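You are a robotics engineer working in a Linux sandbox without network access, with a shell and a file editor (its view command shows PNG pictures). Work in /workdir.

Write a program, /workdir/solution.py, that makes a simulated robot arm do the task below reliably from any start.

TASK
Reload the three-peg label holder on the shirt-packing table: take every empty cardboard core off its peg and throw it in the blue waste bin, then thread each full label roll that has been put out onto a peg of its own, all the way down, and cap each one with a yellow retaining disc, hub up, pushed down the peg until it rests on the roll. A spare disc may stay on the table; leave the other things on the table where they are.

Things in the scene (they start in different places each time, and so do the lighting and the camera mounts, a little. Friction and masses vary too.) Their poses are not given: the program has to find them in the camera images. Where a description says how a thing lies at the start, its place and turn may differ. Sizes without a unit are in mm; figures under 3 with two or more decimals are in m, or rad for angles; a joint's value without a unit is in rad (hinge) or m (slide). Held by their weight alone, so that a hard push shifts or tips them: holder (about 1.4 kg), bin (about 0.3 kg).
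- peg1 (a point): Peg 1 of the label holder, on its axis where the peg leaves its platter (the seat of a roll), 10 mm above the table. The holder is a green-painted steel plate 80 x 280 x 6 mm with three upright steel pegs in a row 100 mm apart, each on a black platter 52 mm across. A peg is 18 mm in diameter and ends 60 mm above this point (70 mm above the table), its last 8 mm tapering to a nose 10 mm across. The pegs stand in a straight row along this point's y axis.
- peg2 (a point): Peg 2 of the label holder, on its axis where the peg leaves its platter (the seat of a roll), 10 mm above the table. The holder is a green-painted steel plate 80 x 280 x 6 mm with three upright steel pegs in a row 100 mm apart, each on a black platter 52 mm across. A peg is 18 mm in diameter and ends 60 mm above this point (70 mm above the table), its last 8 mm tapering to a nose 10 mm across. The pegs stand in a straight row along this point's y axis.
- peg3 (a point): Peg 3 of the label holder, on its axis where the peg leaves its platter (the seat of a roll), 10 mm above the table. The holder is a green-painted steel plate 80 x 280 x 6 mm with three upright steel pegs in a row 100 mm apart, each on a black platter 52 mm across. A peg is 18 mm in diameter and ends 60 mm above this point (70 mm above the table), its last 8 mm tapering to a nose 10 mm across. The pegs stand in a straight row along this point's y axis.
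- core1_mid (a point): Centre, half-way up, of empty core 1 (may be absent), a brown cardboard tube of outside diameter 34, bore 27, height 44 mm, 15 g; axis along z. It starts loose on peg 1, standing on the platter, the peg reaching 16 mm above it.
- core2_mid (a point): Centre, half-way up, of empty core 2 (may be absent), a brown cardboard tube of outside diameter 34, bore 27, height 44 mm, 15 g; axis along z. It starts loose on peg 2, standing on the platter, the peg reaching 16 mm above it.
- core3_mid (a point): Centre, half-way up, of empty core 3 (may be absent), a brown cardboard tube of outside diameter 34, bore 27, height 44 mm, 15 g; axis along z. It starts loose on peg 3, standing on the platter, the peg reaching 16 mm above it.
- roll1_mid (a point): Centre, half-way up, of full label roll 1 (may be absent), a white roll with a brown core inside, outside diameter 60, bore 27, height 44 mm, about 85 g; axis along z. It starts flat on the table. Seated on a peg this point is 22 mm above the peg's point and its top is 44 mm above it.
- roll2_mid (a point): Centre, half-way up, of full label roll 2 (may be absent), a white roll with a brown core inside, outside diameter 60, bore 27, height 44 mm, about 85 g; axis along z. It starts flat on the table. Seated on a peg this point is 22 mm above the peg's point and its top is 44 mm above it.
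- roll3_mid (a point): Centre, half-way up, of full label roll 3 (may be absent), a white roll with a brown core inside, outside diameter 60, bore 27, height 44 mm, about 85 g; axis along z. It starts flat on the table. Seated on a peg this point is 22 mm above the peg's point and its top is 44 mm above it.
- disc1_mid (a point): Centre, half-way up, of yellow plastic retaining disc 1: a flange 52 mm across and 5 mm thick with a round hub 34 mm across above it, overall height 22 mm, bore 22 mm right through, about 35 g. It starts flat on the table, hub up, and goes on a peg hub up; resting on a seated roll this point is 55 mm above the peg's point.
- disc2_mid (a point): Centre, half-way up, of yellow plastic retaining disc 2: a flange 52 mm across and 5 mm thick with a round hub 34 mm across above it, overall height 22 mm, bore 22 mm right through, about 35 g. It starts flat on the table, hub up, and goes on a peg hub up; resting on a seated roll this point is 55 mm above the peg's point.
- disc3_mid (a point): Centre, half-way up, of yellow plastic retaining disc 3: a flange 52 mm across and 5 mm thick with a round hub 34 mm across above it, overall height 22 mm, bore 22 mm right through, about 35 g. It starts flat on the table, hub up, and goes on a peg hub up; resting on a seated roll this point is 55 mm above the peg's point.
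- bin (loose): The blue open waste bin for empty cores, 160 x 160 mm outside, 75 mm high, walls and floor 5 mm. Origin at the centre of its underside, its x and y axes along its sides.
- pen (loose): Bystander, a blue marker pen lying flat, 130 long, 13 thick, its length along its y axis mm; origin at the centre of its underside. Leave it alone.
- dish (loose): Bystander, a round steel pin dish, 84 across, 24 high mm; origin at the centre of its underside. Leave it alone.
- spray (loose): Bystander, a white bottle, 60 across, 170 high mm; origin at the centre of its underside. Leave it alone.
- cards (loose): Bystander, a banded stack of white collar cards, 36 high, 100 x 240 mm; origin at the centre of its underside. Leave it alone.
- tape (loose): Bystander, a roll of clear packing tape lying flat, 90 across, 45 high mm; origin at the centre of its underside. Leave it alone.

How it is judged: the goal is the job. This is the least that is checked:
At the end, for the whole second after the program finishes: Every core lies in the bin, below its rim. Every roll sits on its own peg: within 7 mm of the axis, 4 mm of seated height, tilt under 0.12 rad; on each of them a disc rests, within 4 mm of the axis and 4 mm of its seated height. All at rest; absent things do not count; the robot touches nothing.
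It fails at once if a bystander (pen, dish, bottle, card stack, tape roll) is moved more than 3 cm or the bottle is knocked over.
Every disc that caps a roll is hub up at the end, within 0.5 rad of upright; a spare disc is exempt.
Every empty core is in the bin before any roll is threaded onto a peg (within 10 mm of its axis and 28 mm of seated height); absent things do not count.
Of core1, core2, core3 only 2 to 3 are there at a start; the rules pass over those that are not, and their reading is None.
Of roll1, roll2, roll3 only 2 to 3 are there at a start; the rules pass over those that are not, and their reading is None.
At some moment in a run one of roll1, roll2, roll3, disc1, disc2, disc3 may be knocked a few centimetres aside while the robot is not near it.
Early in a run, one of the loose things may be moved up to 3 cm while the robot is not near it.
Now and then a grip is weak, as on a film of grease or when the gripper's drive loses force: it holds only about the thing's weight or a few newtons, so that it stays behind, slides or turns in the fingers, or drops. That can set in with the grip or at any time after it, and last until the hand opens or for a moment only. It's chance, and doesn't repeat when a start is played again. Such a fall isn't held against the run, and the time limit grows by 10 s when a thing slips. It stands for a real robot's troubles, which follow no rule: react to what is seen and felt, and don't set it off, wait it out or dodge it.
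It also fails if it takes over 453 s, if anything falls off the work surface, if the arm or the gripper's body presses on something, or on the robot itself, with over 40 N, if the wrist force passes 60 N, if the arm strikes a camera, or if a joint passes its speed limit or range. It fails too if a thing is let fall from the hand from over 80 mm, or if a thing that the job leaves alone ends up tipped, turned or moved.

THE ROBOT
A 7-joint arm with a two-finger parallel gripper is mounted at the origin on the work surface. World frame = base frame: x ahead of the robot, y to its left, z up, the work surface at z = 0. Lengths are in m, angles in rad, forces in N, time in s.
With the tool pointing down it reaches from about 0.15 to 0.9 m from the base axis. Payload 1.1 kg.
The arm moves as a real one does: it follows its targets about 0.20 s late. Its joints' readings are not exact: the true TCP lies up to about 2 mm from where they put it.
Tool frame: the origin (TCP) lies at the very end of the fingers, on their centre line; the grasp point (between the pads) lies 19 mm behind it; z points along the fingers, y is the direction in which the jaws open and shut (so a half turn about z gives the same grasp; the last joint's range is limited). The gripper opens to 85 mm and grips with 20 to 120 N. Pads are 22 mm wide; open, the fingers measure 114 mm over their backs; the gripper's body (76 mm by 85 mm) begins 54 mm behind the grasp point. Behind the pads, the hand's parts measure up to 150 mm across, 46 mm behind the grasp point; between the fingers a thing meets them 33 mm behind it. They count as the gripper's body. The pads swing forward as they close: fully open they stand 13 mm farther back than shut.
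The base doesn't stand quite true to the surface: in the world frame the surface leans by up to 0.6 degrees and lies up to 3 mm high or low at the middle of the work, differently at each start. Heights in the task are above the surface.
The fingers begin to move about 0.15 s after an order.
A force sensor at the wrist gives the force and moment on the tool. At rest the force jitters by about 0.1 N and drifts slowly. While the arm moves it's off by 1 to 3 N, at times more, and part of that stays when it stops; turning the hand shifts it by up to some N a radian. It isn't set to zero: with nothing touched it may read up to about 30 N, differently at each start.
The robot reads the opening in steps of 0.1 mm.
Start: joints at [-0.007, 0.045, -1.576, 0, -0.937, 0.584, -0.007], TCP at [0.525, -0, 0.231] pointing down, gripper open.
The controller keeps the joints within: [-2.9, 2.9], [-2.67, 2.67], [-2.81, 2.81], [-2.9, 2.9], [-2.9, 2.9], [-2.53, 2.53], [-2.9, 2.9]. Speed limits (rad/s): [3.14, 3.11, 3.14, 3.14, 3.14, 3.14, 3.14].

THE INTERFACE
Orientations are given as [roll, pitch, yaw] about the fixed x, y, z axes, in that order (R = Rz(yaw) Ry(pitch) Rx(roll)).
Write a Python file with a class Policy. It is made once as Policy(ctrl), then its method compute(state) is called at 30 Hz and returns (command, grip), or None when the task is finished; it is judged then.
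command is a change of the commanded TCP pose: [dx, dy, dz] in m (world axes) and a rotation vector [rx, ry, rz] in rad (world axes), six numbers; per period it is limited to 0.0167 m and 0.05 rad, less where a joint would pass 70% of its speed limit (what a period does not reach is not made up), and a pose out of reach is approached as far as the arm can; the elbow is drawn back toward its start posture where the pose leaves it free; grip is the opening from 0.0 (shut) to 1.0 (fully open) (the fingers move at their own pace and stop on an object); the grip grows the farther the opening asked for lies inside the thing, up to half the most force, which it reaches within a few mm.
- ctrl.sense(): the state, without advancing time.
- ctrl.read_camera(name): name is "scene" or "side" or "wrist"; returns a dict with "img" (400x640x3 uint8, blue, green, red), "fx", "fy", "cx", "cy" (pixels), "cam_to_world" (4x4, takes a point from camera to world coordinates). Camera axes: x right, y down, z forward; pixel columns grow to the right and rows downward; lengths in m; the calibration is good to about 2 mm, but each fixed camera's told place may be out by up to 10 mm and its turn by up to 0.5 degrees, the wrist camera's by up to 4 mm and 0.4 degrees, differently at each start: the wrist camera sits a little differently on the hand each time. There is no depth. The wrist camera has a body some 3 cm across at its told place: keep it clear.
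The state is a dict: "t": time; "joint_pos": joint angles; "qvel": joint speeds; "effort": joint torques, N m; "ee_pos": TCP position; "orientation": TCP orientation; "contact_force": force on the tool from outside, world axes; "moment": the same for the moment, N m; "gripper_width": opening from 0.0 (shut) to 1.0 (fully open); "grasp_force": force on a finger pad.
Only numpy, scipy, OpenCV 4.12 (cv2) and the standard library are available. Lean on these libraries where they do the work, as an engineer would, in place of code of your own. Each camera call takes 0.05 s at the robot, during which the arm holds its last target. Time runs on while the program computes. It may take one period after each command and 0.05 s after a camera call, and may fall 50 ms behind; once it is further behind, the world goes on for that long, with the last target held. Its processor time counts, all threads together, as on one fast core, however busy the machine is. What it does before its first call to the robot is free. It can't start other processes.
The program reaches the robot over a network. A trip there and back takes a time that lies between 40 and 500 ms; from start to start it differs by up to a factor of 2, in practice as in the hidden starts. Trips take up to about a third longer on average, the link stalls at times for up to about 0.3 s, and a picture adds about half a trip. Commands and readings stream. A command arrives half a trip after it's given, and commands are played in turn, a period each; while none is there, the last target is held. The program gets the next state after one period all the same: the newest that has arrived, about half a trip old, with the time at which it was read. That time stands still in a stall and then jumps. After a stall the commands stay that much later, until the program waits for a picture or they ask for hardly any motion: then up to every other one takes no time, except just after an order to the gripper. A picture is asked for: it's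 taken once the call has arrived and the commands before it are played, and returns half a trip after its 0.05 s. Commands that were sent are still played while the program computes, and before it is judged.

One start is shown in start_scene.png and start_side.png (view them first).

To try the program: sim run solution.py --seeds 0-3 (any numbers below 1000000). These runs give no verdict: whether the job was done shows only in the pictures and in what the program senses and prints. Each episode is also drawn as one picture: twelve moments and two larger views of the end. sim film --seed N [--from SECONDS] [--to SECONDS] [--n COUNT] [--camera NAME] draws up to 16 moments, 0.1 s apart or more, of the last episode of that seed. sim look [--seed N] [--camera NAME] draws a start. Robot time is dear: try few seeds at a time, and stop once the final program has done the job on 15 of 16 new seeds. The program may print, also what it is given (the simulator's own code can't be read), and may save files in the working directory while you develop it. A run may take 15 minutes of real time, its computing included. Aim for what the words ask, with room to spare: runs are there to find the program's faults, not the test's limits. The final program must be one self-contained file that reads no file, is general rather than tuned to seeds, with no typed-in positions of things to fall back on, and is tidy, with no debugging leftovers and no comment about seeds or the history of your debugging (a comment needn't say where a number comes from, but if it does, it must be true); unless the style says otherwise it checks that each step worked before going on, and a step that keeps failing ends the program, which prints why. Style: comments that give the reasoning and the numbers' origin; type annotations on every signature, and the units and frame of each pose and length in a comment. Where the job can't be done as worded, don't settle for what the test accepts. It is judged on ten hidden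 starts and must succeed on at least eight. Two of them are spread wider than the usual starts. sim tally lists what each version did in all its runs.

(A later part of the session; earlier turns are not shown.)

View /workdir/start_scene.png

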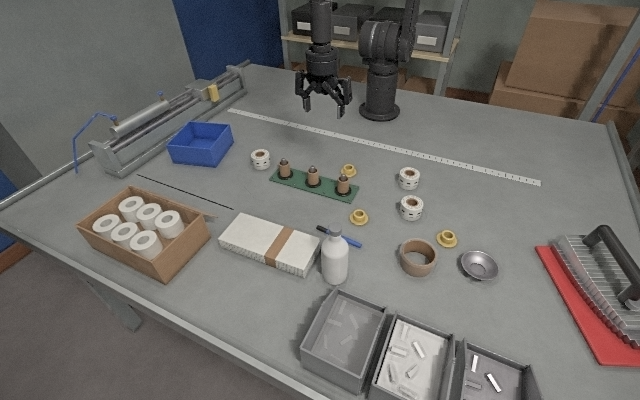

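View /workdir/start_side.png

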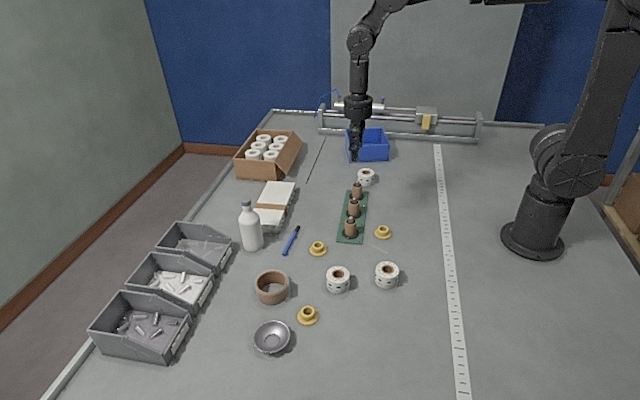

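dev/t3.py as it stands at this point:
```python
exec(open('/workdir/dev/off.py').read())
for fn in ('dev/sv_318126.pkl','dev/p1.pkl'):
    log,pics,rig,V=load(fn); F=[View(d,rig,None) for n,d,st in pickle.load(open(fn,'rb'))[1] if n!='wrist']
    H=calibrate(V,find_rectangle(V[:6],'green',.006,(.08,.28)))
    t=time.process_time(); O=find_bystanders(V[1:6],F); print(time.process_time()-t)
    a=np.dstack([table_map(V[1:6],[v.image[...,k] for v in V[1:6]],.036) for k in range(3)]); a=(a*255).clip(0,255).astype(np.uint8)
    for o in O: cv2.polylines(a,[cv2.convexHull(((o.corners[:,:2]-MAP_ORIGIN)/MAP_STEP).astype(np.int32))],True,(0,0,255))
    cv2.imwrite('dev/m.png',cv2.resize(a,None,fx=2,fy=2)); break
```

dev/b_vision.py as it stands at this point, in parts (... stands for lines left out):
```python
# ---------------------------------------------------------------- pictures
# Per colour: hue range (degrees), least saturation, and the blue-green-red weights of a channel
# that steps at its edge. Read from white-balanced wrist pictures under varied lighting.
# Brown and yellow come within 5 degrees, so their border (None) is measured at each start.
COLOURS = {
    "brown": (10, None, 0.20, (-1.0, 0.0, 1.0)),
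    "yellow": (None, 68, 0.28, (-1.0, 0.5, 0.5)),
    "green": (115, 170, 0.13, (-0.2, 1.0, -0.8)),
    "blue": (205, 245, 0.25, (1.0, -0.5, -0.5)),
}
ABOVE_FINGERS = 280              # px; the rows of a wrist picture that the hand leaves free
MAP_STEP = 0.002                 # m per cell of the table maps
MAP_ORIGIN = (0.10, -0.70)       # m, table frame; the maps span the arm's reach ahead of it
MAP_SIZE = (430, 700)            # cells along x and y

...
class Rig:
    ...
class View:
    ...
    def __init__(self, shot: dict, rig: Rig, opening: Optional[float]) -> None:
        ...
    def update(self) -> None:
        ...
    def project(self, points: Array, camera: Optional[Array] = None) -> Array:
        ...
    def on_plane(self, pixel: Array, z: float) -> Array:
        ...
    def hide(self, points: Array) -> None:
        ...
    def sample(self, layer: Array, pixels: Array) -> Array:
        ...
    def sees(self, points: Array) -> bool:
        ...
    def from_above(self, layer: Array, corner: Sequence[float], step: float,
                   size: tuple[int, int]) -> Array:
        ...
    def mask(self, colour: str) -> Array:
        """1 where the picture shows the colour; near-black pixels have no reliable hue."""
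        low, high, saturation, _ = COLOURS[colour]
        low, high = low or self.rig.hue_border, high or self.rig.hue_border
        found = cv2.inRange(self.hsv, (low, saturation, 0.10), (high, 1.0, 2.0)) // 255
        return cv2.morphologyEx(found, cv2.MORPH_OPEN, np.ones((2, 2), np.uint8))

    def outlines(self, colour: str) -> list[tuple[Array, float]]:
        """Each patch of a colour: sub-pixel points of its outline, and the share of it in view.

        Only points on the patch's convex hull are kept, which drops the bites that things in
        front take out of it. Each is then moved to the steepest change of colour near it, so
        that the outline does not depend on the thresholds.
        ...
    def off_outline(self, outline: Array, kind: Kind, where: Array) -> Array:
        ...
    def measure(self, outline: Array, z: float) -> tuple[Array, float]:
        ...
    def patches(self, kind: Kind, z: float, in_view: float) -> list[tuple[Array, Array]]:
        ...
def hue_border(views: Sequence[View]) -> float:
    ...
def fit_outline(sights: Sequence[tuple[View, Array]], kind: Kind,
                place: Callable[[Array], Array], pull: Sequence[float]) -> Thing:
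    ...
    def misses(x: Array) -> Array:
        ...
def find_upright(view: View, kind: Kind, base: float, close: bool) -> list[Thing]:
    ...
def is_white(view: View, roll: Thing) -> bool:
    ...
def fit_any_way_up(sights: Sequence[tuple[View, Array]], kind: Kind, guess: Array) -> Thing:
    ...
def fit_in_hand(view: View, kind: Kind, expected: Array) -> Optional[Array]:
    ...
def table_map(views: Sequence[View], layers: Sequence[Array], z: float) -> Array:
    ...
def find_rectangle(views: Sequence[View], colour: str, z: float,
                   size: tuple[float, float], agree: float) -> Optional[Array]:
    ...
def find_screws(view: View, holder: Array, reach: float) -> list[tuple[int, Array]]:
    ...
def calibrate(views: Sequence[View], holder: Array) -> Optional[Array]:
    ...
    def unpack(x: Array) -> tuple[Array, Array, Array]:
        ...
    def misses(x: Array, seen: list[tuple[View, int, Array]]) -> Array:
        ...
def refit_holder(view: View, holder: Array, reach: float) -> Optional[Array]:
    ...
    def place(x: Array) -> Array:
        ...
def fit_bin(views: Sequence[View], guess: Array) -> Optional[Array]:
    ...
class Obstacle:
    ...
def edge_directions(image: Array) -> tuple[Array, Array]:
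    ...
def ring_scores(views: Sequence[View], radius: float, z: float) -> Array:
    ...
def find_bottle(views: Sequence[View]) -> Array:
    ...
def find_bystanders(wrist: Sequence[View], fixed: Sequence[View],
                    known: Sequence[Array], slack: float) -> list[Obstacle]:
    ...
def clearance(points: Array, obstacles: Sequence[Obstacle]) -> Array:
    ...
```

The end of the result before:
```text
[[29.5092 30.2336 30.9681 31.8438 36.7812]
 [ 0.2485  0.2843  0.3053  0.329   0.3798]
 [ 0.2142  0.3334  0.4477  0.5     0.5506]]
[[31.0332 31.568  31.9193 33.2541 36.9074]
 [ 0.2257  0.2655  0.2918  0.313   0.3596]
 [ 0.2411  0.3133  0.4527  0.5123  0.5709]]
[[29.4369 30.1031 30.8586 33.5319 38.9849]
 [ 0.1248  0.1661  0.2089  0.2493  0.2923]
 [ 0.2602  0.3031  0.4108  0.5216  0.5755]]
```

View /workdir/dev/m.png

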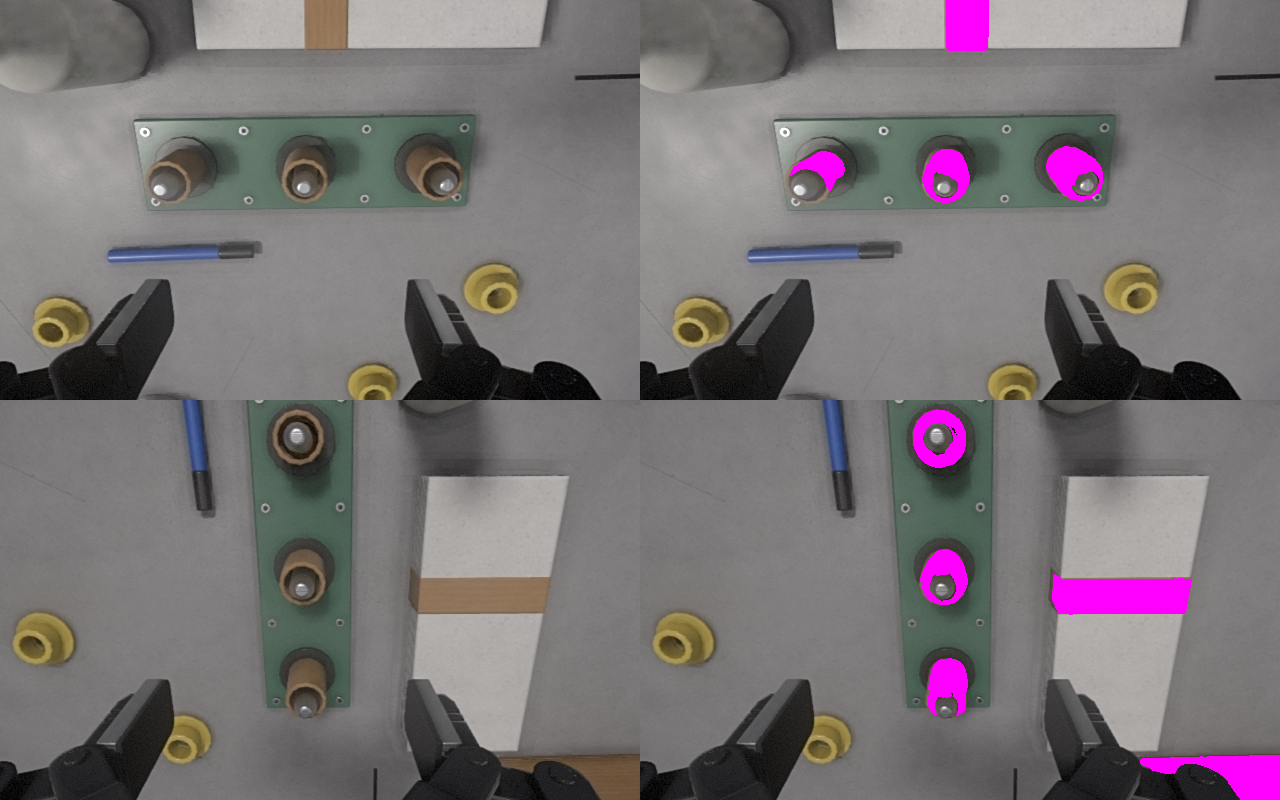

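```bash
cd /workdir && ls dev/log dev/*.pkl; cat > dev/t21.py <<'EOF'
exec(open('/workdir/dev/off.py').read())
import glob
def DBG(*a): pass
np.set_printoptions(precision=2,suppress=True,linewidth=200)
def walls(v,H):
    o=[]
    for i in range(3):
        foot=apply(H,(0,PEG_Y[i],0))
        wall = v.project(foot + np.concatenate([circle(0.015, z) for z in np.linspace(0.012, ROLL_TOP, 8)]))
        for part in (cylinder(0.014, SEAT, 0.012), cylinder(0.010, SEAT, PEG_TOP)):
            wall = wall[hull_distance(wall, v.project(foot + part)) > 0]
        o.append(wall)
    return o
for fn in sorted(glob.glob('/workdir/dev/log/*.pkl')):
    try: log,rig,V,H,B=load2(fn)
    except Exception as e: print(fn,'skip',e); continue
    W=[v for v in V if v.on_wrist]; rig.hue_border=hue_border(W[1:6]); print(fn,rig.hue_border)
    n=0
    for v in W:
        if gap(v.tool[:3,3],H[:3,3])<.03 and abs(v.tool[2,3]-.195)<.01 and n<4:
            n+=1; row=[]
            for s in (.2,.13,.09):
                COLOURS['brown']=(10,None,s,(-1.,0,1.)); m=v.mask('brown')
                row.append(np.array([v.sample(m,w).mean() for w in walls(v,H)]))
            print('  peg',round(v.t),*row)
    COLOURS['brown']=(10,None,.2,(-1.,0,1.))
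    ring=[];white=[]
    for v in W:
        for t in find_upright(v,ROLL,0.,False):
            if t.misfit<.5 and min(gap(t.pos,apply(H,(0,y,0))) for y in PEG_Y)>.05 and gap(t.pos,B[:3,3])>.12:
                for L,r in((ring,.0152),(white,.024)):
                    p=v.project(t.pos+circle(r,.022)).round().astype(int).clip(0,(639,399)); h=v.hsv[p[:,1],p[:,0]]
                    L.append((np.median(h[:,0]),np.median(h[:,1]),np.median(h[:,1]*h[:,2])))
    if ring:
        ring,white=np.array(ring),np.array(white)
        print('  ring S',np.percentile(ring[:,1],[0,10,50]),'C',np.percentile(ring[:,2],[0,10,50]),' white hue',np.median(white[:,0]).round(),'S',np.percentile(white[:,1],[50,90,100]),'C',np.percentile(white[:,2],[50,90,100]))
EOF
python3 dev/t21.py
```

```text
dev/p1.pkl
dev/sv_318126.pkl

dev/log:
a_25805.pkl
a_55145.pkl
b_01470.pkl
b_36657.pkl
b_94981.pkl
cinvert_57460.pkl
clean_04061.pkl
croll_82608.pkl
d_11769.pkl
d_80450.pkl
dinv_50913.pkl
e_11769.pkl
e_30341.pkl
e_80450.pkl
f_73879.pkl
/workdir/dev/log/a_25805.pkl 41.0
  peg 18 [0.95 0.   1.  ] [0.95 0.   1.  ] [0.95 0.   1.  ]
  peg 20 [0.99 0.02 1.  ] [1.   0.02 1.  ] [1.   0.02 1.  ]
  peg 64 [0.   0.02 0.06] [0.   0.02 0.11] [0.   0.02 0.15]
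  ring S [0.22 0.23 0.25] C [0.13 0.13 0.14]  white hue 76.0 S [0.03 0.03 0.04] C [0.02 0.02 0.02]
/workdir/dev/log/a_55145.pkl 41.0
  peg 19 [1.   0.16 1.  ] [1.   0.23 1.  ] [1.   0.27 1.  ]
  peg 22 [1.   0.19 0.98] [1.   0.21 0.98] [1.   0.3  0.98]
  peg 70 [0.03 0.18 1.  ] [0.12 0.23 1.  ] [0.21 0.3  1.  ]
  peg 104 [0.03 0.19 0.14] [0.08 0.21 0.19] [0.21 0.3  0.22]
  ring S [0.23 0.24 0.26] C [0.13 0.13 0.15]  white hue 49.0 S [0.03 0.03 0.03] C [0.02 0.02 0.02]
/workdir/dev/log/b_01470.pkl 41.0
  peg 18 [1. 1. 1.] [1. 1. 1.] [1. 1. 1.]
  peg 21 [1. 1. 1.] [1. 1. 1.] [1. 1. 1.]
  peg 83 [0.03 0.17 0.14] [0.18 0.24 0.17] [0.38 0.38 0.3 ]
  peg 200 [0. 0. 0.] [0. 0. 0.] [0.05 0.   0.02]
  ring S [0.24 0.27 0.29] C [0.13 0.14 0.15]  white hue 33.0 S [0.07 0.07 0.08] C [0.04 0.05 0.05]
/workdir/dev/log/b_36657.pkl 41.0
  peg 19 [1. 1. 1.] [1. 1. 1.] [1. 1. 1.]
  peg 21 [1. 1. 1.] [1. 1. 1.] [1. 1. 1.]
  peg 85 [0.03 0.15 0.14] [0.07 0.22 0.19] [0.22 0.31 0.24]
  peg 196 [0. 0. 0.] [0. 0. 0.] [0.01 0.   0.  ]
  ring S [0.25 0.26 0.28] C [0.12 0.14 0.15]  white hue 27.0 S [0.05 0.06 0.06] C [0.03 0.04 0.04]
/workdir/dev/log/b_94981.pkl 39.47315216064453
  peg 19 [0.93 0.99 1.  ] [0.94 0.99 1.  ] [0.94 0.99 1.  ]
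  peg 22 [0.99 0.91 0.95] [0.99 0.95 0.97] [0.99 0.95 0.97]
  peg 105 [0.07 0.15 0.14] [0.15 0.19 0.19] [0.26 0.27 0.24]
  peg 228 [0. 0. 0.] [0. 0. 0.] [0. 0. 0.]
  ring S [0.23 0.24 0.26] C [0.12 0.12 0.13]  white hue 46.0 S [0.05 0.05 0.05] C [0.03 0.04 0.04]
/workdir/dev/log/cinvert_57460.pkl 41.0
  peg 19 [1.   0.15 1.  ] [1.   0.22 1.  ] [1.   0.32 1.  ]
  peg 22 [1.   0.16 0.95] [1.   0.22 0.97] [1.   0.27 0.97]
  peg 89 [1.   0.13 0.93] [1.   0.21 0.94] [1.   0.29 0.95]
  ring S [0.21 0.23 0.31] C [0.12 0.13 0.17]  white hue 43.0 S [0.04 0.04 0.04] C [0.02 0.03 0.03]
/workdir/dev/log/clean_04061.pkl 39.683616638183594
  peg 19 [1.   0.99 1.  ] [1.   0.99 1.  ] [1.   0.99 1.  ]
  peg 22 [1.   0.91 0.94] [1.   0.98 0.94] [1.   0.98 0.94]
  ring S [0.23 0.23 0.26] C [0.12 0.12 0.13]  white hue 45.0 S [0.05 0.05 0.05] C [0.03 0.03 0.03]
/workdir/dev/log/croll_82608.pkl 41.0
  peg 17 [0.85 0.99 1.  ] [0.94 0.99 1.  ] [0.94 0.99 1.  ]
  peg 20 [1.   1.   0.99] [1.   1.   0.99] [1.   1.   0.99]
  peg 64 [1. 1. 1.] [1. 1. 1.] [1. 1. 1.]
  ring S [0.21 0.22 0.25] C [0.11 0.12 0.13]  white hue 70.0 S [0.02 0.03 0.03] C [0.02 0.02 0.02]
/workdir/dev/log/d_11769.pkl 41.0
  peg 20 [0.99 1.   1.  ] [0.99 1.   1.  ] [0.99 1.   1.  ]
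  peg 23 [1.   1.   0.98] [1.   1.   0.98] [1.   1.   0.98]
  peg 55 [0.2  1.   0.98] [0.29 1.   0.98] [0.5  1.   0.98]
  peg 80 [0.2  1.   0.99] [0.31 1.   0.99] [0.52 1.   0.99]
  ring S [0.24 0.24 0.26] C [0.14 0.14 0.15]  white hue 44.0 S [0.05 0.06 0.06] C [0.03 0.04 0.04]
/workdir/dev/log/d_80450.pkl 41.0
  peg 17 [1.  0.1 1. ] [1.   0.23 1.  ] [1.   0.32 1.  ]
  peg 20 [1.   0.16 0.98] [1.   0.2  0.98] [1.   0.27 0.98]
  peg 48 [0.   0.15 0.99] [0.07 0.22 0.99] [0.27 0.28 0.99]
  peg 70 [0.02 0.16 0.98] [0.09 0.2  0.98] [0.21 0.26 0.98]
  ring S [0.24 0.26 0.29] C [0.13 0.14 0.17]  white hue 48.0 S [0.05 0.06 0.07] C [0.04 0.04 0.04]
/workdir/dev/log/dinv_50913.pkl 38.3343505859375
  peg 19 [0.94 1.   0.2 ] [0.94 1.   0.3 ] [0.94 1.   0.37]
  peg 22 [1.   1.   0.14] [1.   1.   0.18] [1.   1.   0.21]
  peg 89 [1.   1.   0.15] [1.   1.   0.18] [1.   1.   0.22]
  ring S [0.23 0.25 0.33] C [0.13 0.14 0.19]  white hue 23.0 S [0.08 0.08 0.08] C [0.05 0.05 0.05]
/workdir/dev/log/e_11769.pkl 41.0
  peg 20 [1. 1. 1.] [1. 1. 1.] [1. 1. 1.]
  peg 23 [1.   1.   0.97] [1.   1.   0.97] [1.   1.   0.97]
  peg 54 [0.22 1.   0.97] [0.33 1.   0.97] [0.42 1.   0.97]
  peg 60 [0.21 1.   0.94] [0.28 1.   0.96] [0.39 1.   0.96]
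  ring S [0.24 0.25 0.27] C [0.14 0.14 0.16]  white hue 44.0 S [0.05 0.06 0.06] C [0.04 0.04 0.04]
/workdir/dev/log/e_30341.pkl 41.0
  peg 18 [0.99 1.   1.  ] [0.99 1.   1.  ] [0.99 1.   1.  ]
  peg 21 [1.   1.   0.94] [1.   1.   0.97] [1.   1.   0.97]
  peg 49 [0.04 1.   0.96] [0.13 1.   0.96] [0.29 1.   0.96]
  peg 120 [0.05 0.12 0.15] [0.17 0.19 0.19] [0.31 0.24 0.21]
  ring S [0.22 0.23 0.27] C [0.11 0.12 0.14]  white hue 50.0 S [0.03 0.03 0.03] C [0.02 0.02 0.03]
/workdir/dev/log/e_80450.pkl 41.0
  peg 18 [1.   0.07 1.  ] [1.   0.24 1.  ] [1.   0.31 1.  ]
  peg 20 [1.   0.13 0.98] [1.   0.21 0.98] [1.   0.28 0.98]
  peg 48 [0.02 0.15 0.98] [0.11 0.21 0.98] [0.24 0.27 0.98]
  peg 53 [0.01 0.15 1.  ] [0.12 0.2  1.  ] [0.31 0.28 1.  ]
  ring S [0.24 0.27 0.29] C [0.13 0.15 0.18]  white hue 48.0 S [0.06 0.06 0.07] C [0.04 0.04 0.05]
/workdir/dev/log/f_73879.pkl 41.0
  peg 18 [0.97 1.   1.  ] [0.97 1.   1.  ] [0.97 1.   1.  ]
  peg 21 [1.   0.93 0.54] [1.   1.   0.92] [1.   1.   0.95]
  ring S [0.18 0.18 0.2 ] C [0.1 0.1 0.1]  white hue 71.0 S [0.02 0.02 0.02] C [0.01 0.01 0.01]
```

```bash
cd /workdir && cat > dev/t22.py <<'EOF'
exec(open('/workdir/dev/off.py').read())
import glob
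def DBG(*a): pass
np.set_printoptions(precision=2,suppress=True,linewidth=200)
_m=View.mask; MODE=[None]
def mask(self,colour):
    if colour!='brown': return _m(self,colour)
    a,b=MODE[0]; h,s,v=cv2.split(self.hsv)
    f=((h>=10)&(h<=self.rig.hue_border)&(v>.1)&(s>a+b/np.maximum(v,.01))).astype(np.uint8)
    return cv2.morphologyEx(f,cv2.MORPH_OPEN,np.ones((2,2),np.uint8))
View.mask=mask
modes=[(.2,0),(.16,0),(.14,0),(.10,.02),(.08,.03)]
tot=np.zeros((len(modes),5))
for fn in sorted(glob.glob('/workdir/dev/log/*.pkl')):
    log,rig,V,H,B=load2(fn)
    W=[v for v in V if v.on_wrist]; rig.hue_border=hue_border(W[1:6]); print(fn[-16:])
    base={}
    for k,m in enumerate(modes):
        MODE[0]=m; seen=[]
        for v in W[1:6]:
            for t in find_upright(v,ROLL,0.,False):
                if (t.misfit<.3 or t.misfit<.7 and is_white(v,t)) and min(gap(t.pos,apply(H,(0,y,0))) for y in PEG_Y)>.05 and gap(t.pos,B[:3,3])>.11: seen.append(t)
        cl=[]
        for t in sorted(seen,key=lambda t:t.misfit):
            for c in cl:
                if gap(c[0].pos,t.pos)<.04: c.append(t); break
            else: cl.append([t])
        close=[];d=[];lost=0;new=0
        for j,v in enumerate(W):
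            if v.tool[2,3]<.21 and v.t>60:
                f=[t for b in (0.,) for t in find_upright(v,ROLL,b,True) if t.misfit<1.0]
                if k==0: base[j]=f
                for o in base[j]:
                    if o.misfit>.6: continue
                    mm=[t for t in f if np.linalg.norm(t.pos-o.pos)<.004]
                    if mm: d.append(np.linalg.norm(mm[0].pos-o.pos)*1e3); close.append(mm[0].misfit)
                    else: lost+=1
                new+=sum(all(np.linalg.norm(t.pos-o.pos)>.004 for o in base[j]) for t in f)
        band=find_rectangle(W[1:6],'brown',.036,(.032,.104),.6)
        print('  ',m,'rolls',[(len(c),round(c[0].misfit,2)) for c in cl],'close',len(close),np.round(np.mean(close or [0]),2),np.round(max(close or [0]),2),'shift',np.round(max(d or [0]),2),'lost',lost,'new',new,'band',None if band is None else (band[:2,3]*1e3).round())
        tot[k]+=len(seen),len(cl),lost,new,len(close)
print(tot)
EOF
time python3 dev/t22.py
```

```text
/log/a_25805.pkl
   (0.2, 0) rolls [(2, 0.11), (2, 0.16), (3, 0.18)] close 22 0.31 0.6 shift 0.0 lost 0 new 0 band [787.  44.]
   (0.16, 0) rolls [(2, 0.14), (2, 0.19), (3, 0.26)] close 22 0.3 0.62 shift 1.94 lost 0 new 0 band [787.  44.]
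   (0.14, 0) rolls [(2, 0.19), (2, 0.2), (3, 0.31)] close 22 0.3 0.62 shift 2.55 lost 0 new 0 band [786.  44.]
   (0.1, 0.02) rolls [(2, 0.21), (2, 0.23), (3, 0.33)] close 22 0.3 0.64 shift 2.71 lost 0 new 0 band [787.  44.]
   (0.08, 0.03) rolls [(2, 0.21), (2, 0.24), (3, 0.34)] close 22 0.29 0.64 shift 2.71 lost 0 new 0 band [787.  44.]
/log/a_55145.pkl
   (0.2, 0) rolls [(3, 0.12), (3, 0.13), (2, 0.15)] close 30 0.26 0.6 shift 0.0 lost 0 new 0 band [776.  -5.]
   (0.16, 0) rolls [(2, 0.09), (3, 0.09), (3, 0.17)] close 30 0.25 0.63 shift 3.75 lost 0 new 0 band [777.  -6.]
   (0.14, 0) rolls [(3, 0.06), (2, 0.07), (3, 0.21)] close 29 0.25 0.62 shift 3.81 lost 1 new 0 band [776.  -6.]
   (0.1, 0.02) rolls [(3, 0.06), (2, 0.07), (3, 0.24)] close 29 0.25 0.57 shift 3.78 lost 1 new 0 band [777.  -6.]
   (0.08, 0.03) rolls [(3, 0.07), (2, 0.08), (3, 0.24)] close 26 0.24 0.57 shift 3.88 lost 4 new 2 band [777.  -5.]
/log/b_01470.pkl
   (0.2, 0) rolls [(2, 0.22), (4, 0.22), (2, 0.28)] close 22 0.28 0.6 shift 0.0 lost 0 new 0 band [831.   4.]
   (0.16, 0) rolls [(4, 0.31), (2, 0.33), (2, 0.4)] close 19 0.28 0.5 shift 3.4 lost 3 new 3 band [831.   4.]
   (0.14, 0) rolls [(4, 0.37), (2, 0.4), (2, 0.46)] close 18 0.29 0.52 shift 3.15 lost 4 new 4 band [831.   3.]
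   (0.1, 0.02) rolls [(4, 0.41), (2, 0.42), (2, 0.49)] close 20 0.29 0.53 shift 3.93 lost 2 new 2 band [831.   4.]
   (0.08, 0.03) rolls [(4, 0.43), (2, 0.45), (2, 0.5)] close 20 0.28 0.53 shift 2.74 lost 2 new 2 band [831.   3.]
/log/b_36657.pkl
   (0.2, 0) rolls [(2, 0.13), (2, 0.15), (2, 0.19)] close 28 0.22 0.4 shift 0.0 lost 0 new 0 band [801.  15.]
   (0.16, 0) rolls [(2, 0.17), (2, 0.24), (2, 0.28)] close 27 0.22 0.38 shift 1.01 lost 1 new 1 band [801.  15.]
   (0.14, 0) rolls [(2, 0.24), (2, 0.3), (1, 0.37)] close 27 0.24 0.61 shift 1.86 lost 1 new 1 band [801.  15.]
   (0.1, 0.02) rolls [(2, 0.25), (2, 0.33), (1, 0.39)] close 28 0.23 0.38 shift 2.09 lost 0 new 0 band [801.  14.]
   (0.08, 0.03) rolls [(2, 0.26), (2, 0.35), (1, 0.41)] close 28 0.24 0.41 shift 3.59 lost 0 new 0 band [801.  14.]
/log/b_94981.pkl
   (0.2, 0) rolls [(3, 0.09), (3, 0.1), (2, 0.17)] close 19 0.28 0.52 shift 0.0 lost 0 new 0 band [830.  62.]
   (0.16, 0) rolls [(3, 0.11), (3, 0.12), (2, 0.26)] close 18 0.27 0.53 shift 1.21 lost 1 new 1 band [830.  62.]
   (0.14, 0) rolls [(3, 0.12), (3, 0.15), (2, 0.3)] close 18 0.28 0.55 shift 3.54 lost 1 new 1 band [830.  62.]
   (0.1, 0.02) rolls [(3, 0.12), (3, 0.15), (2, 0.34)] close 18 0.26 0.54 shift 3.76 lost 1 new 0 band [831.  62.]
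   (0.08, 0.03) rolls [(3, 0.13), (3, 0.18), (2, 0.36)] close 17 0.26 0.56 shift 3.83 lost 2 new 0 band [831.  62.]
invert_57460.pkl
   (0.2, 0) rolls [(4, 0.1), (2, 0.13)] close 17 0.12 0.25 shift 0.0 lost 0 new 0 band [760. -17.]
   (0.16, 0) rolls [(2, 0.1), (4, 0.17)] close 16 0.11 0.19 shift 3.31 lost 1 new 2 band [759. -17.]
   (0.14, 0) rolls [(2, 0.11), (4, 0.21)] close 12 0.12 0.19 shift 3.86 lost 5 new 6 band [759. -17.]
   (0.1, 0.02) rolls [(2, 0.11), (4, 0.25)] close 10 0.14 0.23 shift 3.99 lost 7 new 9 band [761. -19.]
   (0.08, 0.03) rolls [(2, 0.12), (4, 0.26)] close 7 0.14 0.18 shift 3.99 lost 10 new 11 band [761. -19.]
/clean_04061.pkl
   (0.2, 0) rolls [(3, 0.1), (2, 0.11)] close 0 0.0 0 shift 0 lost 0 new 0 band [796.   1.]
   (0.16, 0) rolls [(3, 0.11), (2, 0.11)] close 0 0.0 0 shift 0 lost 0 new 0 band [797.   1.]
   (0.14, 0) rolls [(3, 0.1), (2, 0.13)] close 0 0.0 0 shift 0 lost 0 new 0 band [797.   2.]
   (0.1, 0.02) rolls [(3, 0.11), (2, 0.14)] close 0 0.0 0 shift 0 lost 0 new 0 band [797.   2.]
   (0.08, 0.03) rolls [(3, 0.11), (2, 0.15)] close 0 0.0 0 shift 0 lost 0 new 0 band [798.   1.]
/croll_82608.pkl
   (0.2, 0) rolls [(2, 0.13), (3, 0.14)] close 4 0.14 0.17 shift 0.0 lost 0 new 0 band [824.  22.]
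   (0.16, 0) rolls [(3, 0.25), (2, 0.29)] close 3 0.14 0.17 shift 0.94 lost 1 new 0 band [824.  22.]
   (0.14, 0) rolls [(3, 0.32), (2, 0.34)] close 4 0.12 0.17 shift 1.26 lost 0 new 0 band [824.  22.]
   (0.1, 0.02) rolls [(2, 0.35), (3, 0.35)] close 4 0.12 0.18 shift 1.36 lost 0 new 0 band [824.  22.]
   (0.08, 0.03) rolls [(3, 0.35), (2, 0.37)] close 3 0.13 0.17 shift 1.41 lost 1 new 0 band [824.  22.]
/log/d_11769.pkl
   (0.2, 0) rolls [(3, 0.11), (2, 0.11)] close 3 0.4 0.43 shift 0.0 lost 0 new 0 band [804.   3.]
   (0.16, 0) rolls [(3, 0.11), (2, 0.12)] close 3 0.42 0.46 shift 3.96 lost 0 new 0 band [803.   3.]
   (0.14, 0) rolls [(3, 0.13), (2, 0.17)] close 0 0.0 0 shift 0 lost 3 new 3 band [803.   4.]
   (0.1, 0.02) rolls [(3, 0.13), (2, 0.21)] close 3 0.43 0.46 shift 3.31 lost 0 new 0 band [804.   3.]
   (0.08, 0.03) rolls [(3, 0.15), (2, 0.24)] close 2 0.44 0.46 shift 1.72 lost 1 new 1 band [804.   3.]
/log/d_80450.pkl
   (0.2, 0) rolls [(1, 0.08), (2, 0.09), (4, 0.15)] close 3 0.13 0.14 shift 0.0 lost 0 new 0 band [815.  -6.]
   (0.16, 0) rolls [(1, 0.13), (2, 0.17), (4, 0.22)] close 3 0.12 0.13 shift 2.52 lost 0 new 0 band [815.  -6.]
   (0.14, 0) rolls [(1, 0.18), (2, 0.23), (4, 0.27)] close 3 0.14 0.14 shift 3.44 lost 0 new 0 band [815.  -5.]
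   (0.1, 0.02) rolls [(1, 0.2), (2, 0.27), (4, 0.27)] close 0 0.0 0 shift 0 lost 3 new 3 band [816.  -6.]
   (0.08, 0.03) rolls [(1, 0.24), (4, 0.27), (2, 0.29)] close 0 0.0 0 shift 0 lost 3 new 3 band [816.  -6.]
g/dinv_50913.pkl
   (0.2, 0) rolls [(4, 0.12), (2, 0.21), (2, 0.32)] close 14 0.13 0.23 shift 0.0 lost 0 new 0 band [843.  11.]
   (0.16, 0) rolls [(4, 0.26), (2, 0.3), (2, 0.37)] close 14 0.15 0.23 shift 2.14 lost 0 new 0 band [843.  11.]
   (0.14, 0) rolls [(2, 0.33), (4, 0.35), (2, 0.38)] close 14 0.17 0.24 shift 3.75 lost 0 new 0 band [843.  11.]
   (0.1, 0.02) rolls [(2, 0.34), (4, 0.39), (2, 0.4)] close 12 0.17 0.24 shift 3.94 lost 2 new 2 band [843.  10.]
   (0.08, 0.03) rolls [(2, 0.36), (2, 0.43), (4, 0.45)] close 11 0.17 0.25 shift 3.99 lost 3 new 3 band [843.  11.]
/log/e_11769.pkl
   (0.2, 0) rolls [(3, 0.09), (2, 0.11)] close 29 0.17 0.33 shift 0.0 lost 0 new 0 band [804.   4.]
   (0.16, 0) rolls [(3, 0.12), (2, 0.12)] close 29 0.17 0.34 shift 2.92 lost 0 new 2 band [803.   3.]
   (0.14, 0) rolls [(3, 0.14), (2, 0.16)] close 28 0.18 0.34 shift 2.44 lost 1 new 3 band [803.   4.]
   (0.1, 0.02) rolls [(3, 0.14), (2, 0.2)] close 28 0.18 0.34 shift 3.01 lost 1 new 0 band [804.   3.]
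   (0.08, 0.03) rolls [(3, 0.15), (2, 0.24)] close 28 0.18 0.32 shift 3.31 lost 1 new 0 band [804.   3.]
/log/e_30341.pkl
   (0.2, 0) rolls [(3, 0.12), (2, 0.15)] close 26 0.17 0.59 shift 0.0 lost 0 new 0 band [780.  57.]
   (0.16, 0) rolls [(2, 0.16), (3, 0.19)] close 25 0.16 0.62 shift 2.64 lost 1 new 2 band [780.  58.]
   (0.14, 0) rolls [(2, 0.17), (3, 0.2)] close 24 0.16 0.63 shift 2.16 lost 2 new 5 band [780.  58.]
   (0.1, 0.02) rolls [(2, 0.17), (3, 0.21)] close 25 0.16 0.63 shift 2.96 lost 1 new 1 band [780.  58.]
   (0.08, 0.03) rolls [(2, 0.18), (3, 0.21)] close 25 0.16 0.63 shift 3.16 lost 1 new 1 band [780.  58.]
/log/e_80450.pkl
   (0.2, 0) rolls [(1, 0.07), (2, 0.09), (4, 0.16)] close 25 0.22 0.54 shift 0.0 lost 0 new 0 band [815.  -6.]
   (0.16, 0) rolls [(1, 0.14), (2, 0.19), (4, 0.22)] close 24 0.22 0.56 shift 2.34 lost 1 new 2 band [815.  -6.]
   (0.14, 0) rolls [(1, 0.18), (2, 0.25), (4, 0.27)] close 24 0.23 0.6 shift 3.88 lost 1 new 2 band [815.  -5.]
   (0.1, 0.02) rolls [(1, 0.21), (4, 0.27), (2, 0.28)] close 22 0.24 0.59 shift 3.08 lost 3 new 2 band [816.  -6.]
   (0.08, 0.03) rolls [(1, 0.23), (4, 0.27), (2, 0.3)] close 22 0.23 0.59 shift 3.08 lost 3 new 2 band [816.  -6.]
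/log/f_73879.pkl
   (0.2, 0) rolls [(3, 0.14), (1, 0.14)] close 0 0.0 0 shift 0 lost 0 new 0 band [800.   1.]
   (0.16, 0) rolls [(3, 0.09), (2, 0.17)] close 0 0.0 0 shift 0 lost 0 new 0 band [800.   2.]
   (0.14, 0) rolls [(3, 0.12), (2, 0.23)] close 0 0.0 0 shift 0 lost 0 new 0 band [800.   2.]
   (0.1, 0.02) rolls [(3, 0.12), (2, 0.25)] close 0 0.0 0 shift 0 lost 0 new 0 band [800.   2.]
   (0.08, 0.03) rolls [(3, 0.12), (2, 0.25)] close 0 0.0 0 shift 0 lost 0 new 0 band [801.   2.]
[[ 94.  38.   0.   0. 242.]
 [ 95.  38.   9.  13. 233.]
 [ 94.  38.  19.  25. 223.]
 [ 94.  38.  21.  19. 221.]
 [ 94.  38.  31.  25. 211.]]

real	2m20.157s
user	0m50.609s
sys	1m28.636s
```

```bash
cd /workdir && cp dev/b_vision.py dev/b_old.py && python3 - <<'EOF'
def sub(f, pairs):
    p=f'dev/{f}.py'; s=open(p).read()
    for a,b in pairs:
        assert s.count(a)==1,(f,a,s.count(a))
        s=s.replace(a,b)
    open(p,'w').write(s)
sub('b_vision',[
('''# Per colour: hue range (degrees), least saturation, and the blue-green-red weights of a channel
# that steps at its edge. Read from white-balanced wrist pictures under varied lighting.
''','''# Per colour: hue range (degrees), least saturation in glare and out of it, and the blue-green-red
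# weights of a channel that steps at its edge. Read from white-balanced wrist pictures under varied
# lighting, in which the white of a roll reached a saturation of 0.08.
'''),
('(10, None, 0.20, ','(10, None, (0.115, 0.20), '),
('(None, 68, 0.28, ','(None, 68, (0.18, 0.28), '),
('(115, 170, 0.13, ','(115, 170, (0.10, 0.13), '),
('(205, 245, 0.25, ','(205, 245, (0.20, 0.25), '),
('''        """1 where the picture shows the colour; near-black pixels have no reliable hue."""
        low, high, saturation, _ = COLOURS[colour]
        low, high = low or self.rig.hue_border, high or self.rig.hue_border
        found = cv2.inRange(self.hsv, (low, saturation, 0.10), (high, 1.0, 2.0)) // 255
        return cv2.morphologyEx(found, cv2.MORPH_OPEN, np.ones((2, 2), np.uint8))
''','''        """1 where the picture shows the colour; near-black pixels have no reliable hue.

        Glare keeps the hue but can halve the saturation, so the bar follows the strongest colour
        nearby. It drops only where it is bright: in the dark, noise would pass a lower one.
        """
        low, high, bars, _ = COLOURS[colour]
        low, high = low or self.rig.hue_border, high or self.rig.hue_border
        strength = self.hsv[..., 1] * (cv2.inRange(self.hsv, (low, 0.0, 0.10), (high, 1.0, 2.0)) > 0)
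        bar = np.clip(0.7 * cv2.dilate(strength, np.ones((9, 9))), *bars)
        found = strength > np.where(self.hsv[..., 2] > 0.25, bar, bars[1])
        return cv2.morphologyEx(found.astype(np.uint8), cv2.MORPH_OPEN, np.ones((2, 2), np.uint8))
''')])
EOF
cat > dev/t23.py <<'EOF'
exec(open('/workdir/dev/off.py').read())
import glob
def DBG(*a): pass
np.set_printoptions(precision=2,suppress=True,linewidth=200)
NEW=dict(COLOURS); OLD={k:(a,b,(c[1],c[1]),d) for k,(a,b,c,d) in NEW.items()}
def walls(v,H):
    o=[]
    for i in range(3):
        foot=apply(H,(0,PEG_Y[i],0))
        wall = v.project(foot + np.concatenate([circle(0.015, z) for z in np.linspace(0.012, ROLL_TOP, 8)]))
        for part in (cylinder(0.014, SEAT, 0.012), cylinder(0.010, SEAT, PEG_TOP)):
            wall = wall[hull_distance(wall, v.project(foot + part)) > 0]
        o.append(v.sample(v.mask('brown'),wall).mean())
    return np.array(o)
def one(fn):
    out=[fn[-16:]]
    log,rig,V,H,B=load2(fn); pics=pickle.load(open(fn,'rb'))[1]
    def glare(k,a):
        n,d,st=pics[k]; d=dict(d); d['img']=(d['img']*(1-a)+a*190).astype(np.uint8); v=View(d,rig,st['gripper_width']*.085); v.t=st['t']; return v
    K=[k for k,v in enumerate(V) if v.on_wrist]; rig.hue_border=hue_border([V[k] for k in K[1:6]])
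    base={}
    for name,C,a in(('old',OLD,0),('new',NEW,0),('old+g',OLD,.35),('new+g',NEW,.35)):
        COLOURS.update(C); W=[glare(k,a) for k in K]; txt=''
        for kind in(ROLL,DISC):
            seen=[t for v in W[1:6] for t in find_upright(v,kind,0.,False) if (t.misfit<.3 or t.misfit<.7 and (kind is DISC or is_white(v,t))) and min(gap(t.pos,apply(H,(0,y,0))) for y in PEG_Y)>.05 and gap(t.pos,B[:3,3])>.11]
            cl=[]
            for t in sorted(seen,key=lambda t:t.misfit):
                for c in cl:
                    if gap(c[0].pos,t.pos)<.04: c.append(t); break
                else: cl.append([t])
            d=[];lost=0
            for j,v in enumerate(W):
                if v.tool[2,3]<.21 and v.t>60:
                    f=[t for t in find_upright(v,kind,0.,True) if t.misfit<1.0 and gap(t.pos,B[:3,3])>.11]
                    if name=='old': base[j,kind]=f
                    for o in base[j,kind]:
                        if o.misfit>.6: continue
                        mm=[t for t in f if np.linalg.norm(t.pos-o.pos)<.012]
                        if mm: d.append((mm[0].pos-o.pos)[2]*1e3)
                        else: lost+=1
            txt+=f' {kind.name} {[len(c) for c in cl]} close {len(d)} lost {lost} dz {np.percentile(d or [0],[0,50,100]).round(1)};'
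        pg=[walls(v,H) for v in W if gap(v.tool[:3,3],H[:3,3])<.03 and abs(v.tool[2,3]-.195)<.01][:3]
        r=[find_rectangle(W[1:6],*x) for x in(('brown',.036,(.032,.104),.6),('green',.006,(.08,.28),.3),('blue',.0375,(.18,.18),.3),('blue',.007,(.013,.1),.6))]
        out.append(f'  {name:6}{txt} peg {np.concatenate(pg)} rect {[None if x is None else (x[:2,3]*1e3).round().astype(int).tolist() for x in r]}')
    return '\n'.join(out)
from multiprocessing import Pool
with Pool(4) as p:
    for s in p.imap(one,[f for f in sorted(glob.glob('/workdir/dev/log/*.pkl')) if '/d_' not in f and 'clean' not in f]): print(s)
EOF
export OMP_NUM_THREADS=1 OPENBLAS_NUM_THREADS=1; time python3 dev/t23.py
```

```text
/log/a_25805.pkl
  old    roll [2, 2, 3] close 22 lost 0 dz [0. 0. 0.]; disc [1, 3, 2] close 23 lost 0 dz [0. 0. 0.]; peg [0.95 0.   1.   0.99 0.02 1.   0.   0.02 0.06] rect [[787, 44], [527, -70], [491, -390], [551, 163]]
  new    roll [2, 2, 3] close 22 lost 0 dz [0.  0.  0.1]; disc [1, 3, 2] close 22 lost 1 dz [0.  0.  0.6]; peg [0.95 0.   1.   0.99 0.02 1.   0.   0.02 0.06] rect [[787, 44], [527, -70], [492, -391], [551, 163]]
  old+g  roll [] close 13 lost 9 dz [-8.2 -3.2 -1.1]; disc [] close 9 lost 14 dz [-8.3 -4.1 -2.6]; peg [0.22 0.   0.   0.09 0.   0.31 0.   0.   0.  ] rect [[787, 43], [527, -70], [491, -388], [551, 163]]
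  new+g  roll [3, 2, 2] close 22 lost 0 dz [-6.2 -1.  -0.5]; disc [3, 2, 1] close 23 lost 0 dz [-2.6 -0.8 -0. ]; peg [0.74 0.   1.   0.79 0.   0.9  0.   0.01 0.  ] rect [[786, 44], [527, -70], [491, -388], [551, 164]]
/log/a_55145.pkl
  old    roll [3, 3, 2] close 28 lost 0 dz [0. 0. 0.]; disc [2, 1, 2] close 15 lost 0 dz [0. 0. 0.]; peg [1.   0.16 1.   1.   0.19 0.98 0.03 0.18 1.  ] rect [[776, -5], [596, -142], [459, -388], [616, 193]]
  new    roll [3, 3, 2] close 28 lost 0 dz [0. 0. 0.]; disc [2, 1, 2] close 15 lost 0 dz [0. 0. 0.]; peg [1.   0.16 1.   1.   0.19 0.98 0.03 0.18 1.  ] rect [[776, -5], [596, -142], [459, -388], [616, 193]]
  old+g  roll [] close 15 lost 13 dz [-10.9  -5.2  -1.8]; disc [1, 1] close 11 lost 4 dz [-6. -3. -1.]; peg [0.34 0.   0.44 0.3  0.   0.14 0.   0.   0.17] rect [[780, -5], [595, -149], [459, -388], [617, 193]]
  new+g  roll [3, 3, 1] close 24 lost 4 dz [-7.6 -1.2 -0.6]; disc [2, 1, 1] close 15 lost 0 dz [-3.  -1.1 -0.1]; peg [0.79 0.   1.   0.89 0.01 0.75 0.   0.01 0.85] rect [[777, -5], [597, -141], [459, -388], [617, 194]]
/log/b_01470.pkl
  old    roll [2, 4, 2] close 21 lost 0 dz [0. 0. 0.]; disc [1, 3, 2] close 21 lost 0 dz [0. 0. 0.]; peg [1.   1.   1.   1.   1.   1.   0.03 0.17 0.14] rect [[831, 4], [567, -68], [567, -390], [650, 212]]
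  new    roll [2, 4, 2] close 21 lost 0 dz [-0.  0.  0.]; disc [1, 3, 2] close 20 lost 1 dz [0. 0. 0.]; peg [1.   1.   1.   1.   1.   1.   0.03 0.17 0.14] rect [[831, 4], [567, -68], [567, -390], [650, 212]]
  old+g  roll [1] close 14 lost 7 dz [-9.6 -3.3 -1.5]; disc [1] close 19 lost 2 dz [-9.1 -3.1 -1.5]; peg [0.09 0.12 0.65 0.45 0.2  0.43 0.   0.   0.  ] rect [[833, 3], None, [567, -390], [650, 214]]
  new+g  roll [4, 2, 2] close 17 lost 4 dz [-3.9 -0.9 -0.5]; disc [3, 2, 1] close 21 lost 0 dz [-3.  -1.2 -0.3]; peg [0.75 0.92 1.   0.92 0.83 0.94 0.   0.01 0.01] rect [[831, 4], [566, -69], [566, -390], [650, 213]]
/log/b_36657.pkl
  old    roll [2, 2, 2] close 27 lost 0 dz [0. 0. 0.]; disc [3, 3, 3] close 24 lost 0 dz [0. 0. 0.]; peg [1.   1.   1.   1.   1.   1.   0.03 0.15 0.14] rect [[801, 15], [561, 1], [379, -387], [533, 216]]
  new    roll [2, 2, 2] close 27 lost 0 dz [0.  0.  0.2]; disc [3, 3, 3] close 24 lost 0 dz [-0.  0.  0.]; peg [1.   1.   1.   1.   1.   1.   0.03 0.15 0.14] rect [[801, 15], [561, 1], [379, -387], [533, 216]]
  old+g  roll [] close 16 lost 11 dz [-7.2 -4.5 -1.9]; disc [] close 9 lost 15 dz [-10.7  -5.5  -2.8]; peg [0.06 0.02 0.06 0.23 0.12 0.29 0.   0.   0.  ] rect [[800, 14], None, [373, -385], [531, 215]]
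  new+g  roll [2, 2, 2] close 26 lost 1 dz [-3.5 -1.1 -0.5]; disc [3, 3, 3] close 24 lost 0 dz [-7.6 -1.7 -0.3]; peg [0.67 0.87 1.   0.89 0.87 0.87 0.   0.   0.  ] rect [[801, 14], [560, 1], [377, -387], [532, 216]]
/log/b_94981.pkl
  old    roll [3, 3, 2] close 19 lost 0 dz [0. 0. 0.]; disc [4, 3, 2] close 23 lost 0 dz [0. 0. 0.]; peg [0.93 0.99 1.   0.99 0.91 0.95 0.07 0.15 0.14] rect [[830, 62], [687, 32], [346, -401], [581, 151]]
  new    roll [3, 3, 2] close 19 lost 0 dz [-0.  0.  0.]; disc [4, 3, 2] close 21 lost 2 dz [0. 0. 0.]; peg [0.93 0.99 1.   0.99 0.91 0.95 0.07 0.15 0.14] rect [[830, 62], [687, 32], [346, -401], [581, 151]]
  old+g  roll [] close 7 lost 12 dz [-7.6 -5.1 -4.1]; disc [] close 22 lost 1 dz [-7.7 -4.6  3. ]; peg [0.27 0.01 0.   0.11 0.03 0.06 0.   0.   0.  ] rect [[836, 61], [692, 28], [338, -398], None]
  new+g  roll [2, 3, 3] close 18 lost 1 dz [-5.3 -1.  -0.6]; disc [3, 4, 2] close 23 lost 0 dz [-7.1 -2.3  2.3]; peg [0.79 0.88 1.   0.89 0.79 0.77 0.   0.   0.  ] rect [[830, 62], [687, 37], [345, -401], [581, 150]]
invert_57460.pkl
  old    roll [4, 2] close 17 lost 0 dz [0. 0. 0.]; disc [1, 3, 2] close 14 lost 0 dz [0. 0. 0.]; peg [1.   0.15 1.   1.   0.16 0.95 1.   0.13 0.93] rect [[760, -17], [571, -131], [420, -375], [593, 185]]
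  new    roll [4, 2] close 17 lost 0 dz [0. 0. 0.]; disc [1, 3, 2] close 14 lost 0 dz [0. 0. 0.]; peg [1.   0.15 1.   1.   0.16 0.95 1.   0.13 0.93] rect [[760, -17], [571, -131], [420, -375], [593, 185]]
  old+g  roll [] close 3 lost 14 dz [-7.8 -5.5 -4.7]; disc [2] close 14 lost 0 dz [-9.1 -7.6 -4.5]; peg [0.44 0.   0.54 0.33 0.   0.22 0.35 0.   0.26] rect [[764, -15], None, [421, -371], [593, 185]]
  new+g  roll [4, 2] close 16 lost 1 dz [-5.8 -3.  -1.1]; disc [3, 2, 1] close 14 lost 0 dz [-6.  -4.5 -3. ]; peg [0.92 0.   1.   0.96 0.   0.77 0.94 0.   0.73] rect [[760, -17], [571, -130], [421, -375], [594, 186]]
/croll_82608.pkl
  old    roll [2, 3] close 4 lost 0 dz [0. 0. 0.]; disc [2, 4, 2] close 3 lost 0 dz [0. 0. 0.]; peg [0.85 0.99 1.   1.   1.   0.99 1.   1.   1.  ] rect [[824, 22], [683, -56], [457, -351], [595, 159]]
  new    roll [2, 3] close 4 lost 0 dz [0. 0. 0.]; disc [2, 4, 2] close 3 lost 0 dz [0. 0. 0.]; peg [0.85 0.99 1.   1.   1.   0.99 1.   1.   1.  ] rect [[824, 22], [683, -56], [458, -353], [595, 159]]
  old+g  roll [] close 0 lost 4 dz [0. 0. 0.]; disc [] close 2 lost 1 dz [-9.3 -9.1 -9. ]; peg [0.   0.   0.   0.   0.   0.02 0.   0.   0.01] rect [[827, 22], None, [455, -348], [595, 161]]
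  new+g  roll [3, 2] close 3 lost 1 dz [-1.3 -1.  -0.8]; disc [4, 2, 2] close 3 lost 0 dz [-4.  -3.4 -2.4]; peg [0.66 0.8  0.98 0.9  0.84 0.91 0.9  0.86 0.87] rect [[824, 22], [683, -55], [455, -348], [595, 160]]
g/dinv_50913.pkl
  old    roll [4, 2, 2] close 14 lost 0 dz [0. 0. 0.]; disc [2, 3, 2] close 5 lost 0 dz [0. 0. 0.]; peg [0.94 1.   0.2  1.   1.   0.14 1.   1.   0.15] rect [[843, 11], [595, -216], [432, -410], [589, 166]]
  new    roll [4, 2, 2] close 14 lost 0 dz [0. 0. 0.]; disc [2, 3, 2] close 5 lost 0 dz [0. 0. 0.]; peg [0.94 1.   0.2  1.   1.   0.14 1.   1.   0.15] rect [[843, 11], [595, -216], [432, -410], [589, 166]]
  old+g  roll [] close 8 lost 6 dz [-8.6 -5.2 -1.4]; disc [] close 5 lost 0 dz [-8.7 -7.  -4. ]; peg [0.14 0.15 0.   0.52 0.48 0.   0.52 0.51 0.  ] rect [[849, 9], None, [432, -410], [589, 165]]
  new+g  roll [4, 2, 2] close 14 lost 0 dz [-3.5 -1.7 -0.3]; disc [3, 2, 2] close 5 lost 0 dz [-6.3 -3.9 -2.6]; peg [0.85 0.89 0.   0.96 0.91 0.   0.96 0.92 0.  ] rect [[843, 11], [595, -217], [432, -410], [589, 165]]
/log/e_11769.pkl
  old    roll [3, 2] close 28 lost 0 dz [0. 0. 0.]; disc [2, 4, 3] close 35 lost 0 dz [0. 0. 0.]; peg [1.   1.   1.   1.   1.   0.97 0.22 1.   0.97] rect [[804, 4], [677, 71], [598, -320], [669, 302]]
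  new    roll [3, 2] close 28 lost 0 dz [0.  0.  0.3]; disc [2, 4, 3] close 35 lost 0 dz [0. 0. 0.]; peg [1.   1.   1.   1.   1.   0.97 0.22 1.   0.97] rect [[804, 4], [678, 71], [598, -320], [669, 302]]
  old+g  roll [] close 16 lost 12 dz [-10.3  -4.5  -1.5]; disc [] close 32 lost 3 dz [-10.7  -6.5  -1.4]; peg [0.09 0.02 0.09 0.18 0.04 0.27 0.   0.02 0.27] rect [[808, 3], None, [600, -312], [669, 302]]
  new+g  roll [2, 3] close 27 lost 1 dz [-5.1 -1.1 -0.5]; disc [4, 2, 2] close 35 lost 0 dz [-7.7 -3.6 -0.8]; peg [0.98 0.8  0.99 0.79 0.82 0.65 0.13 0.82 0.67] rect [[804, 4], [676, 67], [600, -312], [669, 302]]
/log/e_30341.pkl
  old    roll [3, 2] close 26 lost 0 dz [0. 0. 0.]; disc [3, 3, 2] close 44 lost 0 dz [0. 0. 0.]; peg [0.99 1.   1.   1.   1.   0.94 0.04 1.   0.96] rect [[780, 57], [560, 13], [478, -395], [658, 223]]
  new    roll [3, 2] close 26 lost 0 dz [0. 0. 0.]; disc [3, 3, 2] close 44 lost 0 dz [-0.   0.   1.9]; peg [0.99 1.   1.   1.   1.   0.94 0.04 1.   0.96] rect [[780, 57], [560, 13], [478, -395], [658, 223]]
  old+g  roll [] close 11 lost 15 dz [-7.8 -6.5 -0.8]; disc [] close 11 lost 33 dz [-10.1  -8.   -3.2]; peg [0.15 0.02 0.05 0.09 0.01 0.07 0.   0.05 0.01] rect [[782, 58], None, [478, -394], [658, 222]]
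  new+g  roll [3, 2] close 25 lost 1 dz [-5.3 -1.2  0.3]; disc [3, 3, 2] close 44 lost 0 dz [-5.8 -2.3 -0.2]; peg [0.91 0.91 1.   0.95 0.87 0.83 0.   0.87 0.88] rect [[780, 57], [560, 13], [478, -395], [658, 223]]
/log/e_80450.pkl
  old    roll [1, 2, 4] close 25 lost 0 dz [0. 0. 0.]; disc [3, 4, 1] close 35 lost 0 dz [0. 0. 0.]; peg [1.   0.07 1.   1.   0.13 0.98 0.02 0.15 0.98] rect [[815, -6], [643, -27], [578, -389], [673, 231]]
  new    roll [1, 2, 4] close 24 lost 1 dz [-0.  0.  0.]; disc [3, 4, 1] close 35 lost 0 dz [0.  0.  1.6]; peg [1.   0.07 1.   1.   0.13 0.98 0.02 0.15 0.98] rect [[815, -6], [643, -27], [578, -389], [673, 231]]
  old+g  roll [1, 1] close 24 lost 1 dz [-8.6 -3.1 -1.4]; disc [1, 1] close 28 lost 7 dz [-8.5 -4.4 -1.7]; peg [0.74 0.   0.87 0.66 0.   0.52 0.   0.   0.52] rect [[822, -5], [641, -22], [578, -387], [672, 232]]
  new+g  roll [2, 2, 1] close 25 lost 0 dz [-8.2 -1.4 -0.6]; disc [1, 3, 2] close 35 lost 0 dz [-6.  -1.9 -0. ]; peg [0.95 0.   1.   0.95 0.   0.79 0.   0.   0.81] rect [[816, -7], [643, -26], [579, -388], [673, 232]]
/log/f_73879.pkl
  old    roll [3, 1] close 0 lost 0 dz [0. 0. 0.]; disc [2, 2, 3] close 0 lost 0 dz [0. 0. 0.]; peg [0.97 1.   1.   1.   0.93 0.54] rect [[800, 1], [667, 21], [418, -449], [587, 152]]
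  new    roll [3, 2] close 0 lost 0 dz [0. 0. 0.]; disc [2, 3, 3] close 0 lost 0 dz [0. 0. 0.]; peg [0.97 1.   1.   1.   0.93 0.76] rect [[800, 1], [666, 20], [419, -449], [587, 152]]
  old+g  roll [] close 0 lost 0 dz [0. 0. 0.]; disc [] close 0 lost 0 dz [0. 0. 0.]; peg [0. 0. 0. 0. 0. 0.] rect [[808, 0], None, [416, -448], [433, -367]]
  new+g  roll [3, 1] close 0 lost 0 dz [0. 0. 0.]; disc [2, 2, 2] close 0 lost 0 dz [0. 0. 0.]; peg [0.81 0.8  1.   0.84 0.72 0.33] rect [[800, 2], [666, 26], [416, -448], [587, 151]]

real	2m39.852s
user	1m43.725s
sys	7m43.547s
```

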